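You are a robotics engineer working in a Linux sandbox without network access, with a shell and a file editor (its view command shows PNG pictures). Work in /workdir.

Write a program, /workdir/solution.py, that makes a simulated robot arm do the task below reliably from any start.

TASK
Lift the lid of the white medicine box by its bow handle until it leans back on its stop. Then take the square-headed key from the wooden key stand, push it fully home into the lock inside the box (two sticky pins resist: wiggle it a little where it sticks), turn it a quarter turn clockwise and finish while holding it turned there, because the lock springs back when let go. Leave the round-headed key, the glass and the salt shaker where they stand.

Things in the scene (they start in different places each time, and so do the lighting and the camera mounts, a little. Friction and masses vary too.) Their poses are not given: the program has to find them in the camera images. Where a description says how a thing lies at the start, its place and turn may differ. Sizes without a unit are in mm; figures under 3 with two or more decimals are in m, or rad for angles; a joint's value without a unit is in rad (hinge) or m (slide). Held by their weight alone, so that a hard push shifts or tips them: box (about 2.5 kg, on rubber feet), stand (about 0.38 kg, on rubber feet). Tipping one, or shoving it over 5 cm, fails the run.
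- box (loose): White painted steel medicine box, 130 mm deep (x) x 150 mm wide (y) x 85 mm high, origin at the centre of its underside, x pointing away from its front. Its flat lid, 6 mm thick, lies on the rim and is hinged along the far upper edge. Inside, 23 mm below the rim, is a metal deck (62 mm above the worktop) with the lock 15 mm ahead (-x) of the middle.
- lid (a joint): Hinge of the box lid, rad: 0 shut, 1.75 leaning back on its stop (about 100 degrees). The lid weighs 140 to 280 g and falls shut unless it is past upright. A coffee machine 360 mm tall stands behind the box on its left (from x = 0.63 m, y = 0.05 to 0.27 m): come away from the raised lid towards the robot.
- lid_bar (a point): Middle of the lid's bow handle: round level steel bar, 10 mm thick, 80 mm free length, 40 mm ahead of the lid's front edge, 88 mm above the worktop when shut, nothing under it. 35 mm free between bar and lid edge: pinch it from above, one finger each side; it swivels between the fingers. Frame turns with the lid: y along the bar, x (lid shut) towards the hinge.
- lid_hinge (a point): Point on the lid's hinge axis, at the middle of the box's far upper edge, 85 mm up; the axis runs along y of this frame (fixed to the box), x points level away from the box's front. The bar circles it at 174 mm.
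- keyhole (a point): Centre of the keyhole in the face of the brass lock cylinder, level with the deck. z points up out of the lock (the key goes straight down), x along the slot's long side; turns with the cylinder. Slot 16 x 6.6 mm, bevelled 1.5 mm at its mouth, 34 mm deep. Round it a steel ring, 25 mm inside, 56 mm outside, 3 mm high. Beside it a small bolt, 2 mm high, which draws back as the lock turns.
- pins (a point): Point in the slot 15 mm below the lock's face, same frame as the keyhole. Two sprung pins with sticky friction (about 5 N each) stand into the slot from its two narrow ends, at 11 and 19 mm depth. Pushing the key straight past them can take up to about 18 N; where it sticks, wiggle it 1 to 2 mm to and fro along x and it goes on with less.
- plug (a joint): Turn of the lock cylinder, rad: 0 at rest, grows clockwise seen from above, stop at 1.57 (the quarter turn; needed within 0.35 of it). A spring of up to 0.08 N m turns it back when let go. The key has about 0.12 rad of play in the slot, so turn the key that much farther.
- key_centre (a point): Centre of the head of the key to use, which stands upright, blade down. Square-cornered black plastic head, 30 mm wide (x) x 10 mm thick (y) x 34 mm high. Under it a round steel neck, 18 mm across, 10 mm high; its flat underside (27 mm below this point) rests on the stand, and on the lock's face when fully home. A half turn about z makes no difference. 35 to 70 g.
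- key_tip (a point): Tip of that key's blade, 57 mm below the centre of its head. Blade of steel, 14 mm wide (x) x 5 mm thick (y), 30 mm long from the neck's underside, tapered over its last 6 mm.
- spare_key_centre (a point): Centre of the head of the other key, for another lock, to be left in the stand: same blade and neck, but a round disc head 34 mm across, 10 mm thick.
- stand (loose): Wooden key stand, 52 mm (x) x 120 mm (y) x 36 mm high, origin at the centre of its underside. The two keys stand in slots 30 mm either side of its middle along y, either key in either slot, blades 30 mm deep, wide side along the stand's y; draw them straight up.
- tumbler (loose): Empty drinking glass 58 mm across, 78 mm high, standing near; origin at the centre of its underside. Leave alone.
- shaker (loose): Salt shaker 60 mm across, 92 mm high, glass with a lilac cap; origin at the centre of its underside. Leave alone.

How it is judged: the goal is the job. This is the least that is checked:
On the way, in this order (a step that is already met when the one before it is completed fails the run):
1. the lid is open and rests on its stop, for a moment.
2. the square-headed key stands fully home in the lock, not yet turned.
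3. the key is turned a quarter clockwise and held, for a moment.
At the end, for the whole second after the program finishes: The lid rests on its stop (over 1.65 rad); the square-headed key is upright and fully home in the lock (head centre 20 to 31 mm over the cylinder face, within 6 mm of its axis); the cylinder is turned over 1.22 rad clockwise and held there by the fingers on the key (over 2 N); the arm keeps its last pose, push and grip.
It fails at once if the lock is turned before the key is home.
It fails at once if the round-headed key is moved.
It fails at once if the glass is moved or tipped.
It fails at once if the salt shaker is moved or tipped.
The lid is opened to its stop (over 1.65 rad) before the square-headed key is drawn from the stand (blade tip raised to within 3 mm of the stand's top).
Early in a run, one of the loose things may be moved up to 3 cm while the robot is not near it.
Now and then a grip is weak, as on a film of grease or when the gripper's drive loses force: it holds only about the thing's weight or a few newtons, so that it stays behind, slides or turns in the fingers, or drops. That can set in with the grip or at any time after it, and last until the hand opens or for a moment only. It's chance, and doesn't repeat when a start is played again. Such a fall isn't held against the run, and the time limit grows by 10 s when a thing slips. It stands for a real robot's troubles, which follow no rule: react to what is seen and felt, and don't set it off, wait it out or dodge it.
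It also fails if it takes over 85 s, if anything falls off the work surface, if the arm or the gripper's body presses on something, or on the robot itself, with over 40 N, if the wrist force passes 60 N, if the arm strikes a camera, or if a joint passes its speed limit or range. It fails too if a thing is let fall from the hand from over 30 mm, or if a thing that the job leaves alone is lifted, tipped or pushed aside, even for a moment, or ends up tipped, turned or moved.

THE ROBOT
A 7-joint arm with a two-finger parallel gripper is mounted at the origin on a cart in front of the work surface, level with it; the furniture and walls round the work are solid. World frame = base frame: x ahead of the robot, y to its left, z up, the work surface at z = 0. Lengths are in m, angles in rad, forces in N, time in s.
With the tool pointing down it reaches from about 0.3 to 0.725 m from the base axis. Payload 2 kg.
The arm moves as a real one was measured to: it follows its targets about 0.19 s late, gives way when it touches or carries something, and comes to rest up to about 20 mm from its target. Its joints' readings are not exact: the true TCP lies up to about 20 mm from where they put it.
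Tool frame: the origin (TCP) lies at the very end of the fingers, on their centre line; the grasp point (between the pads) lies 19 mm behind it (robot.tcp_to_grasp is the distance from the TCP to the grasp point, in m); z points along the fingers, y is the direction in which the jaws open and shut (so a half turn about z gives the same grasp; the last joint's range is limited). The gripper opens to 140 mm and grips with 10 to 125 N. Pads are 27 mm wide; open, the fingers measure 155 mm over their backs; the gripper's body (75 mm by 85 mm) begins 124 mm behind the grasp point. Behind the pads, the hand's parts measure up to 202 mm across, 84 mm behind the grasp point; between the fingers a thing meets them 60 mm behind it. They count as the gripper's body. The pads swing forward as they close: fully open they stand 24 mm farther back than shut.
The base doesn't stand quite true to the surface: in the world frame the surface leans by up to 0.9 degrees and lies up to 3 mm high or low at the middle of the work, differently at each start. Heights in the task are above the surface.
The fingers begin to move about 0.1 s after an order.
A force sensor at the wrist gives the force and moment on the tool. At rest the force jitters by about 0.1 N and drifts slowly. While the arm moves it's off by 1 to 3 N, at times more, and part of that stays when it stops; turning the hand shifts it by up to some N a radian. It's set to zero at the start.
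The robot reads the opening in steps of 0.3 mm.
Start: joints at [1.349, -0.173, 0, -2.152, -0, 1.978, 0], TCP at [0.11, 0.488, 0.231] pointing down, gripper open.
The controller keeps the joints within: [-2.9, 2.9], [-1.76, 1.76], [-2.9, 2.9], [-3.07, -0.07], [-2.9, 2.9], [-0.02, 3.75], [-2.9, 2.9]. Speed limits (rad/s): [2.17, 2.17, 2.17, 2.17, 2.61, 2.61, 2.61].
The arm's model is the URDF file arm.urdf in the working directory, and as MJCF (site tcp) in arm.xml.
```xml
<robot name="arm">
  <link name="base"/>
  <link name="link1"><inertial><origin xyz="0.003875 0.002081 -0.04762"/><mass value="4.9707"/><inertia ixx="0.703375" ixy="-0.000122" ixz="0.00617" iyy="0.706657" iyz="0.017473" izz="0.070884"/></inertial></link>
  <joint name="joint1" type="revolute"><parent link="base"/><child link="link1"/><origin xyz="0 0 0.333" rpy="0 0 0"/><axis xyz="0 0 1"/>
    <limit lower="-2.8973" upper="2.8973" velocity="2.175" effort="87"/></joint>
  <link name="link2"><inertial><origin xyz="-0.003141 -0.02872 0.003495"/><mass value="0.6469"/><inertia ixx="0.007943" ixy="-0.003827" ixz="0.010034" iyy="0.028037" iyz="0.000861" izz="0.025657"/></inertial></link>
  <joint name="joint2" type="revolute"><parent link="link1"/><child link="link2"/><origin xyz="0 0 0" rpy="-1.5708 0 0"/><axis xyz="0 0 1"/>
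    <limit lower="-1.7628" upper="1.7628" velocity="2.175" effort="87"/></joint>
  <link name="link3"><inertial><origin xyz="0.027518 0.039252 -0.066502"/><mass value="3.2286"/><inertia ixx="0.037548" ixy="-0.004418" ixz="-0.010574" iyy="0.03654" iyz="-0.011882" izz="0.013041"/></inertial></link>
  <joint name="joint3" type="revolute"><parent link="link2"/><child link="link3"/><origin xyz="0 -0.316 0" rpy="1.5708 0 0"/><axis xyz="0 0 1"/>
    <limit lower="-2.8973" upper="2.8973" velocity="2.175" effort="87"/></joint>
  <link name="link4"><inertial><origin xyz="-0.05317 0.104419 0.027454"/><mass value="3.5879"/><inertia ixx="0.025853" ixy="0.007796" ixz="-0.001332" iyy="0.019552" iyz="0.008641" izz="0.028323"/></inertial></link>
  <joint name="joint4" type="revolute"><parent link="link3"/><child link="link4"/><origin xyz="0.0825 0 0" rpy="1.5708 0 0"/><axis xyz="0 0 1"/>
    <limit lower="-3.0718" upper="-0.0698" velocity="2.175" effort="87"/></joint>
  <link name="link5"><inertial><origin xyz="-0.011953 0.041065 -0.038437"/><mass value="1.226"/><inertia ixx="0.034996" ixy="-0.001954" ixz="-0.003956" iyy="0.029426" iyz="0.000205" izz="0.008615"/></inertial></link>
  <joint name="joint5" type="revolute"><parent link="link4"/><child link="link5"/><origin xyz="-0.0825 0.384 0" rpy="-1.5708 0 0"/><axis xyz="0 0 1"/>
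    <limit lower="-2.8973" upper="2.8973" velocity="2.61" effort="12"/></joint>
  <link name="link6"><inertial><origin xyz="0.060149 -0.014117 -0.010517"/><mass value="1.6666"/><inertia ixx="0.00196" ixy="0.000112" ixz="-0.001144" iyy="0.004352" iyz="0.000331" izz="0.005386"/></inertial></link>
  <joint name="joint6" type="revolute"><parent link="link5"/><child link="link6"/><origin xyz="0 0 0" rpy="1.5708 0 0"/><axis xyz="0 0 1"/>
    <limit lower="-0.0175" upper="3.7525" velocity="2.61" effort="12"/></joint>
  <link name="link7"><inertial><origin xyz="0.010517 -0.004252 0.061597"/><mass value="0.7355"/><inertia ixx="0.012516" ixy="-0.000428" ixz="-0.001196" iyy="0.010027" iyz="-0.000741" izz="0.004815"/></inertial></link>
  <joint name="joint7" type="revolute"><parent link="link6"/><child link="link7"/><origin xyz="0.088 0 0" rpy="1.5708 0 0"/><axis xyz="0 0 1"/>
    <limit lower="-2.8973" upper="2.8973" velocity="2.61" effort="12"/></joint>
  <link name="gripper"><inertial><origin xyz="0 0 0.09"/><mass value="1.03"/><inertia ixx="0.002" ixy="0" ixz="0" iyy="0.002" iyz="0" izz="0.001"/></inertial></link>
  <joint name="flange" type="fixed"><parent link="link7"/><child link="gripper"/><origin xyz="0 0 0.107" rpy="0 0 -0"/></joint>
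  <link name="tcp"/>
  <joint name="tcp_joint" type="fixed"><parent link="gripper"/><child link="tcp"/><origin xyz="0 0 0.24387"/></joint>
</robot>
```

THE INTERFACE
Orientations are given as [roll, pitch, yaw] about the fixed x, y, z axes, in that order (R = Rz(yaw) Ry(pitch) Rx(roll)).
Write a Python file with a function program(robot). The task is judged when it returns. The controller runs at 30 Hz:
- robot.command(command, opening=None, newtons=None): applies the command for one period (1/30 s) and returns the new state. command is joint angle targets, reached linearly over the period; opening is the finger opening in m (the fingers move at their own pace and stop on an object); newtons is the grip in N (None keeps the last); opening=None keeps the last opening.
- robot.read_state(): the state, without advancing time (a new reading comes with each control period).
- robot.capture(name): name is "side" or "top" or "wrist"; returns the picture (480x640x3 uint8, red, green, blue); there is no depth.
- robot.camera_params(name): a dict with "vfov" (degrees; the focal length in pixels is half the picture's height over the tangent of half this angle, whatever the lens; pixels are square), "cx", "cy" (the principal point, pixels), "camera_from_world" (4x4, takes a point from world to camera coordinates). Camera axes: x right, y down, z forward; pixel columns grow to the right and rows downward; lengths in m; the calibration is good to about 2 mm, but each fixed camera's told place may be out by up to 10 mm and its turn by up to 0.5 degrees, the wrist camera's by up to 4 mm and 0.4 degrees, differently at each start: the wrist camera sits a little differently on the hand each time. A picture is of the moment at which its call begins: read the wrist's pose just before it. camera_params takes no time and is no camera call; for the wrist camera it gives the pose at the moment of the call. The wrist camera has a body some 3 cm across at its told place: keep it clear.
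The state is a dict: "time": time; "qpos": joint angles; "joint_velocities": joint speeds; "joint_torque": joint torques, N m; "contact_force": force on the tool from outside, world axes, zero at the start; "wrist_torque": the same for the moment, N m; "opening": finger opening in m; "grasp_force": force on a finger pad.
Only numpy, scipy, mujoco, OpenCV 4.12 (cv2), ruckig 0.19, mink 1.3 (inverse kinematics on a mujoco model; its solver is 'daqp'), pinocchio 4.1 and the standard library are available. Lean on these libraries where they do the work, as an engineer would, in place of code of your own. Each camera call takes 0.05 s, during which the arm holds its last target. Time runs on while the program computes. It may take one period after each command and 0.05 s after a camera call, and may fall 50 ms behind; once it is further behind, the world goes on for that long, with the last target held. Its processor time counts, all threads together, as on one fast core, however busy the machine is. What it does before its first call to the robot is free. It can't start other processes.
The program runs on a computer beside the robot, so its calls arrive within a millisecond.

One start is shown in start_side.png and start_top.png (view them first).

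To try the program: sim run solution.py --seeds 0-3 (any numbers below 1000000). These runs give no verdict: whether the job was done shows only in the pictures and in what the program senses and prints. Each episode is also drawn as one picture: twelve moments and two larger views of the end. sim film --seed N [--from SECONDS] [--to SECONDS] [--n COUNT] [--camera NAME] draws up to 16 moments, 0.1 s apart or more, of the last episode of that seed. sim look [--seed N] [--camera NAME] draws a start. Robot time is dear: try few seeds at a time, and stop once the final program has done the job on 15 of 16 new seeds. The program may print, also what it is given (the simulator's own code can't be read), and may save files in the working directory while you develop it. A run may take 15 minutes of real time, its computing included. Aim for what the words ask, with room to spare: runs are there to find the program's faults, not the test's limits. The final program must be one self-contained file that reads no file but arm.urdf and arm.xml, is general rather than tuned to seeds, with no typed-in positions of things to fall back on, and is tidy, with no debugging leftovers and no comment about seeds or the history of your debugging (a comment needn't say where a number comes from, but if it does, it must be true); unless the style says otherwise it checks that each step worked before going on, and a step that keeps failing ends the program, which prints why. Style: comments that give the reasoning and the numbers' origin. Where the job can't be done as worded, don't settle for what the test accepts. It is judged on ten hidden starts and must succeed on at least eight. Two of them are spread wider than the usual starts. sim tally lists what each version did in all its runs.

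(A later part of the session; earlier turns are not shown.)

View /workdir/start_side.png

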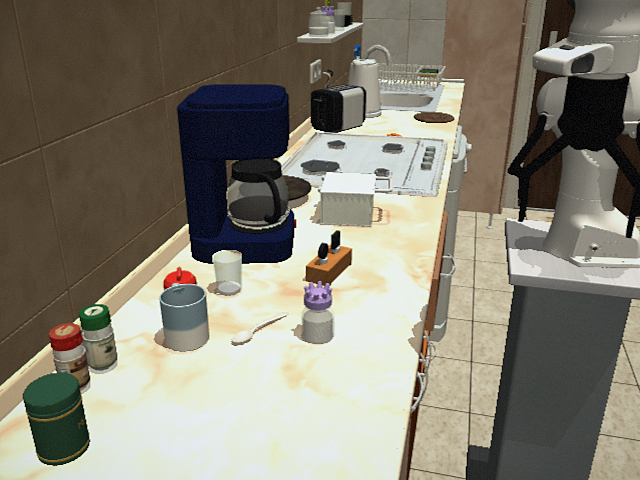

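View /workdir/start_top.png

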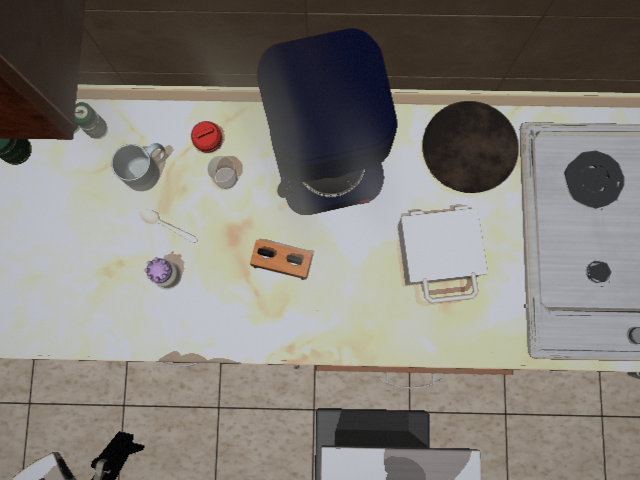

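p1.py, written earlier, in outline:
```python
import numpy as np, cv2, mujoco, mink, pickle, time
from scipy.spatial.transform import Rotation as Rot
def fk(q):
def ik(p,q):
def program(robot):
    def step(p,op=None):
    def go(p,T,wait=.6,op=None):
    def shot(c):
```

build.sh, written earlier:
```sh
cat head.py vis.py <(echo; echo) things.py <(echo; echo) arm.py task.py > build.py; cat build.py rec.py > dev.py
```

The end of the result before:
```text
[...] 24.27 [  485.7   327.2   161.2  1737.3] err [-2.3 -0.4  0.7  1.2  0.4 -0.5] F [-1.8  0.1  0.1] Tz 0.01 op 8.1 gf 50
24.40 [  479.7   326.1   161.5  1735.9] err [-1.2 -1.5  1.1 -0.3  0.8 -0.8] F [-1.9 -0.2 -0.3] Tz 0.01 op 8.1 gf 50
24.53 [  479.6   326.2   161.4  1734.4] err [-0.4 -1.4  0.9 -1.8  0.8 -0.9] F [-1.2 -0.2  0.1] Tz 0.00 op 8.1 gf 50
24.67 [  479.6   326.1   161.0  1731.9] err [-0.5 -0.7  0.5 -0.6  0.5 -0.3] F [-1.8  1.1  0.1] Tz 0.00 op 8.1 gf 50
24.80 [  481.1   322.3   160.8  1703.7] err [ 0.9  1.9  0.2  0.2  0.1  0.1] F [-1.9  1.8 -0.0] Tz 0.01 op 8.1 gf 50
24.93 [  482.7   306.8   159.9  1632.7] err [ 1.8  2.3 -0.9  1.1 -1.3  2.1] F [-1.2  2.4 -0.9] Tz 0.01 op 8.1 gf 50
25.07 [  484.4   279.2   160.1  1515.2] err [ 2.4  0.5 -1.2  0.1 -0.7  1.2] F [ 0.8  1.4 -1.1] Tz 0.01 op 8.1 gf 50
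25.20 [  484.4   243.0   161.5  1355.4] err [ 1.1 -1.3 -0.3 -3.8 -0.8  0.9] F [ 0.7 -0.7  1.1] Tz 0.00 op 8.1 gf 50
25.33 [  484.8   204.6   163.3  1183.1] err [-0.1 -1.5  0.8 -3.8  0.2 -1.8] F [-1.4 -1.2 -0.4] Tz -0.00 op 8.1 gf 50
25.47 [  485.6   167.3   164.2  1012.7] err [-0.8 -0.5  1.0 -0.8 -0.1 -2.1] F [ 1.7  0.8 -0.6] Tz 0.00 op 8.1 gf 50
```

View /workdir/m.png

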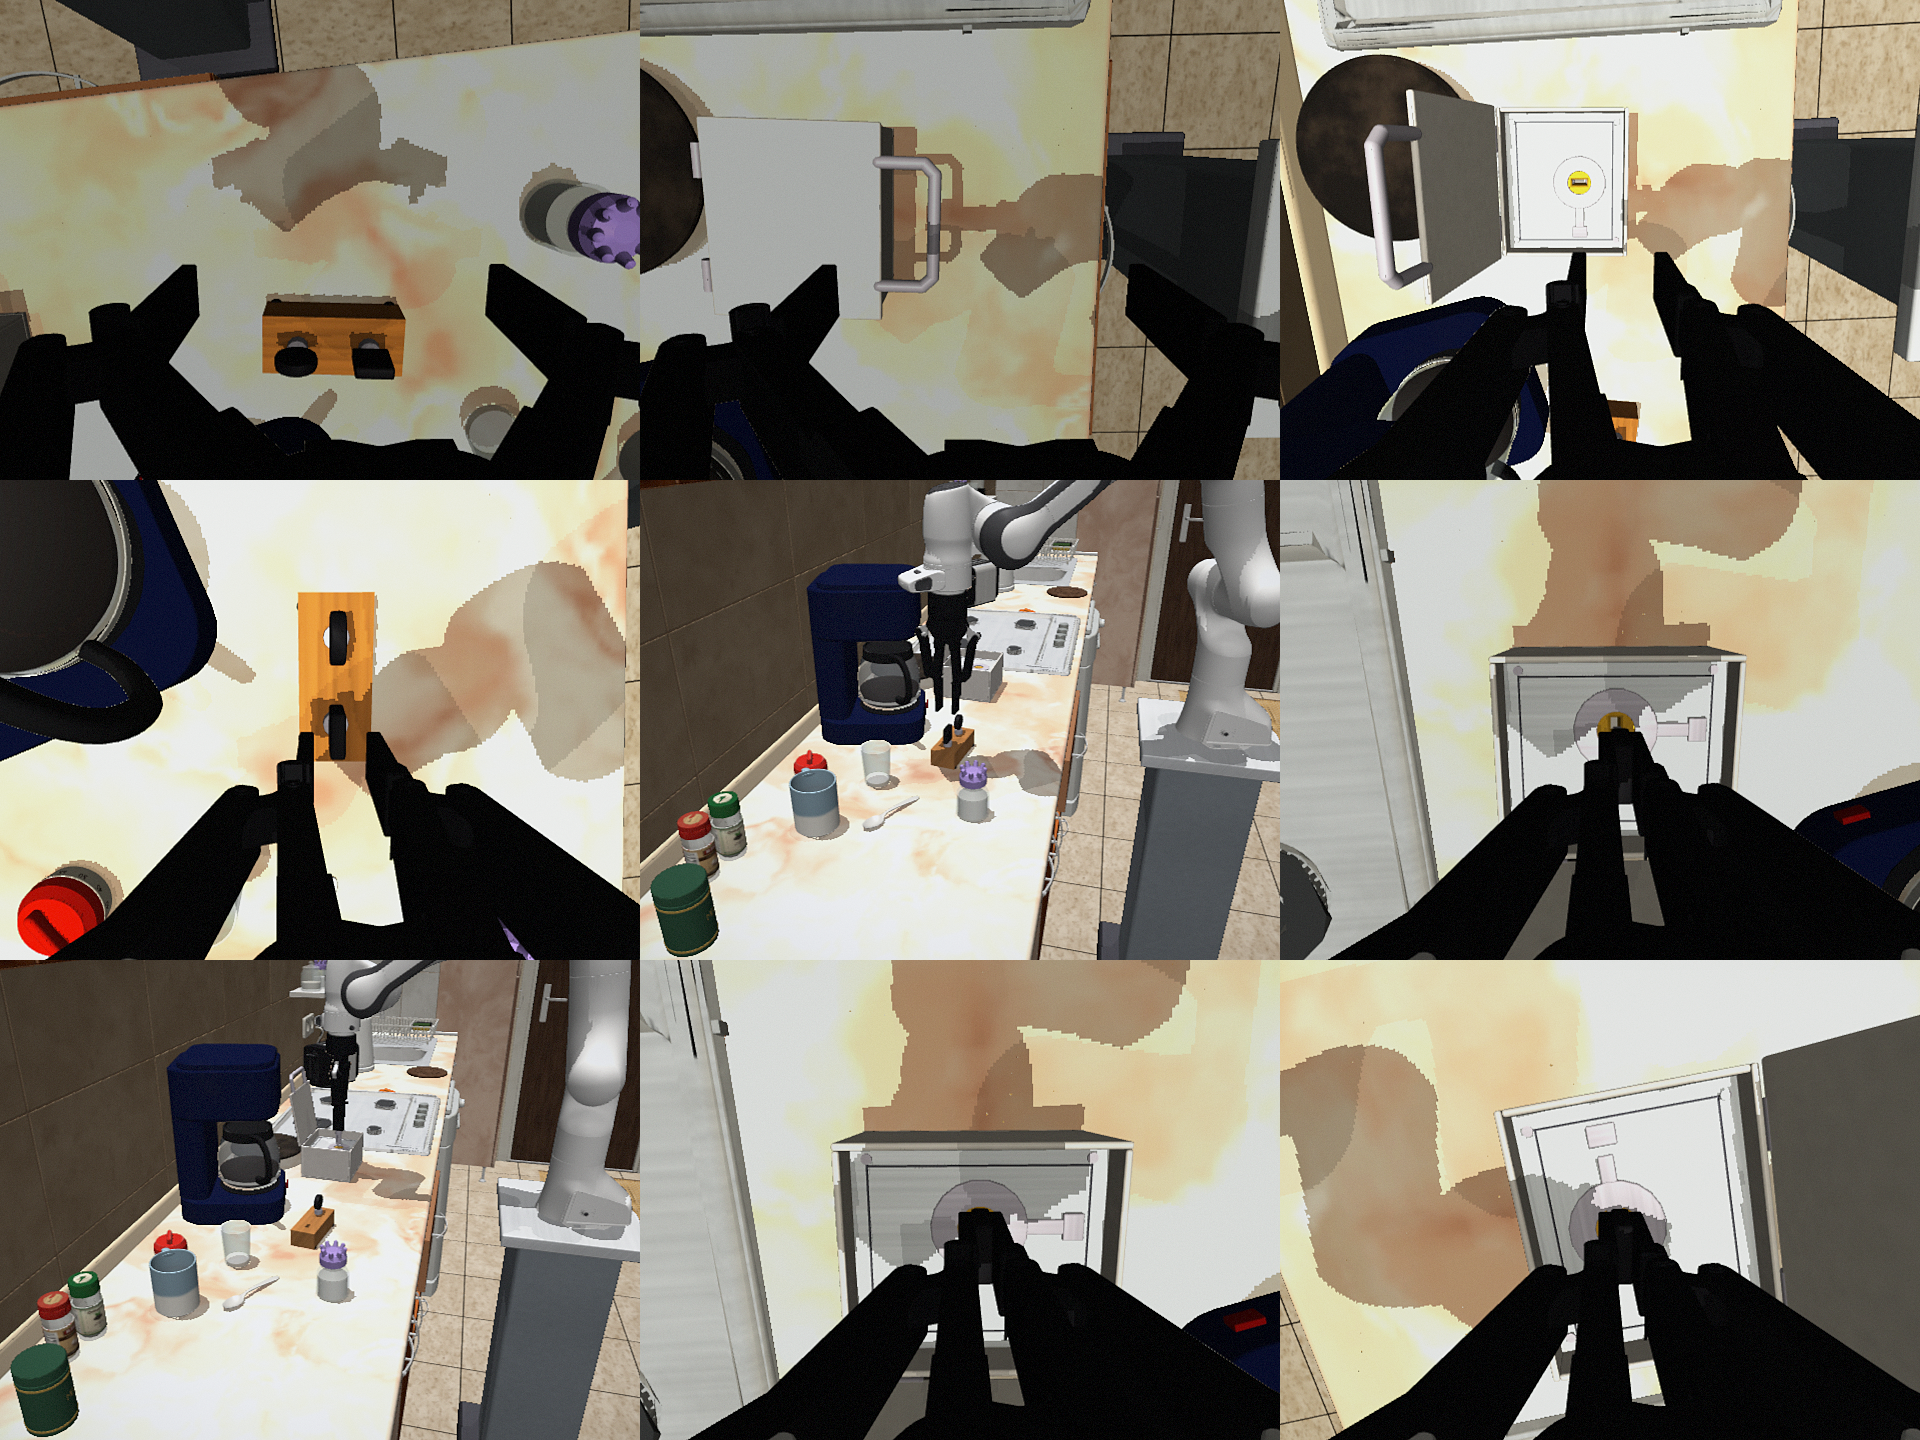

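```bash
cd /workdir; cat >> things.py <<'E'


def held_key(view):
    """Centre of the held key's head, from a view in the frame of the hand's pose, and the fit's support.

    The fingers hide all but the head's near lower edge and, through the gap between them, its far upper edge.
    A key that slides moves both the same way, which gives the height to a millimetre or so.
    """
    def edges(pose):
        outline = hull_outline(view, pose, SQUARE_HEAD, 0.5)
        return outline[np.abs(outline[:, 1]) < 0.002]

    def strength(pose):
        return np.sqrt(edge_profiles(view, pose, edges(pose), 1)[3].mean(1)).mean()

    pose = max((np.array([0, 0, z, 0, 0, 0]) for z in np.arange(-0.014, 0.019, 0.001)), key=strength)
    pose, support = fit_outline(view, pose, edges(pose), [0.001, 1e-5, 0.003, 1e-5, 1e-5, 1e-5],
                                reaches=(3, 2), floor=0.1)
    return pose[:3], support
E
cat > t4.py <<'E'
import pickle,sys,time
from p1 import fk
exec(open('build.py').read())
np.set_printoptions(precision=4,suppress=True,linewidth=200)
for id,ks in (('42846',(16,17,18,20,21)),('74918',(15,16,18,19,20,22,23)),('57813',(15,16,18,19,20,22,23))):
    log,shots,views=pickle.load(open(f'data/run_{id}.pkl','rb')); views=dict(views)
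    for k in ks:
        X=np.diag([1,-1,-1,1])@np.linalg.inv(fk(shots[k][1]['qpos']))@views[k]; t=time.process_time()
        print(id,k,held_key(View(shots[k][3],shots[k][2],X)),round(time.process_time()-t,3))
    if id!='42846':
        lock={'74918':[0.5828,-0.1206,0.0687,-0.2118,-0.0042,-0.0369],'57813':[0.5735,-0.1138,0.0698,-0.0697,-0.0012,-0.0225]}[id]
        for k in (8,18,19,20):
            v=View(shots[k][3],shots[k][2],views[k]); v.hidden[245:]=1; p=shifted(np.array(lock),[.015,0,.023])
            print('  rim',k,fit_outline(v,p,segments(rectangle(.065,.075),.003,True),[.01,.01,.01,.1,.001,.001])[0]-p)
    print(np.array([l[2]['contact_force'][2] for l in log if 32.2<l[2]['time']<34]).round(0))
E
bash build.sh; python t4.py
```

```text
42846 16 (array([ 0.0002, -0.    ,  0.0137]), np.float64(1.0)) 0.022
42846 17 (array([ 0.0001, -0.    ,  0.0139]), np.float64(1.0)) 0.016
42846 18 (array([-0.0011, -0.    ,  0.0182]), np.float64(1.0)) 0.015
42846 20 (array([-0.0002, -0.    ,  0.0142]), np.float64(1.0)) 0.015
42846 21 (array([-0.0001, -0.    ,  0.014 ]), np.float64(1.0)) 0.015
[]
74918 15 (array([ 0.0002, -0.    ,  0.0138]), np.float64(1.0)) 0.017
74918 16 (array([ 0.0003, -0.    ,  0.0136]), np.float64(1.0)) 0.017
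74918 18 (array([-0.0003, -0.    ,  0.0159]), np.float64(1.0)) 0.018
74918 19 (array([ 0.0003, -0.    ,  0.0135]), np.float64(1.0)) 0.015
74918 20 (array([ 0.0003, -0.    ,  0.0133]), np.float64(1.0)) 0.016
74918 22 (array([0.0003, 0.    , 0.0135]), np.float64(0.9375)) 0.017
74918 23 (array([-0.0006,  0.    ,  0.0159]), np.float64(0.8709677419354839)) 0.015
  rim 8 [ 0.0021 -0.0031 -0.014  -0.0059 -0.      0.    ]
  rim 18 [ 0.0004 -0.0014 -0.0022 -0.0004  0.      0.    ]
  rim 19 [-0.0001 -0.0005 -0.0018  0.0016 -0.      0.    ]
  rim 20 [-0.0003 -0.0003 -0.0019  0.0014 -0.      0.    ]
[ 5.  5.  6.  5.  4.  4.  5.  3. 24.  2. 11. 10.  9. 10. 11. 11. 11.  8.  7.  7.  8.  9. 10. 11. 12. 12. 12. 13. 13. 13. 14. 14. 14. 16. 16. 16. 18. 18. 18. 18. 19. 20. 19. 20. 20. 21. 22. 22. 24.
 24.  2. 10. 55. 13.]
57813 15 (array([-0.0002,  0.    ,  0.0144]), np.float64(1.0)) 0.016
57813 16 (array([0.0004, 0.    , 0.0131]), np.float64(1.0)) 0.016
57813 18 (array([-0.0012,  0.    ,  0.0169]), np.float64(1.0)) 0.015
57813 19 (array([-0.0001,  0.    ,  0.0141]), np.float64(1.0)) 0.015
57813 20 (array([-0.0002, -0.    ,  0.0144]), np.float64(0.96875)) 0.014
57813 22 (array([-0.0016, -0.    ,  0.0174]), np.float64(1.0)) 0.015
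57813 23 (array([0.0006, 0.    , 0.0127]), np.float64(1.0)) 0.014
  rim 8 [ 0.0019  0.0002 -0.0139 -0.0013  0.      0.    ]
  rim 18 [ 0.0005 -0.0015 -0.0019  0.0004 -0.      0.    ]
  rim 19 [-0.0001 -0.0008 -0.0016  0.0016 -0.      0.    ]
  rim 20 [-0.0003 -0.0004 -0.0017  0.0025 -0.      0.    ]
[ 5.  3.  3.  4. 22.  8. 11. 11. 11. 13. 11. 12. 10.  7.  8.  9. 10. 10. 11. 13. 13. 13. 14. 14. 14. 14. 15. 15. 16. 17. 17. 19. 19. 20. 20. 20. 20. 20. 21. 22. 22. 23. 24. 25.  3. 10. 47. 14. 16.
 16. 15. 15. 13. 12.]
```

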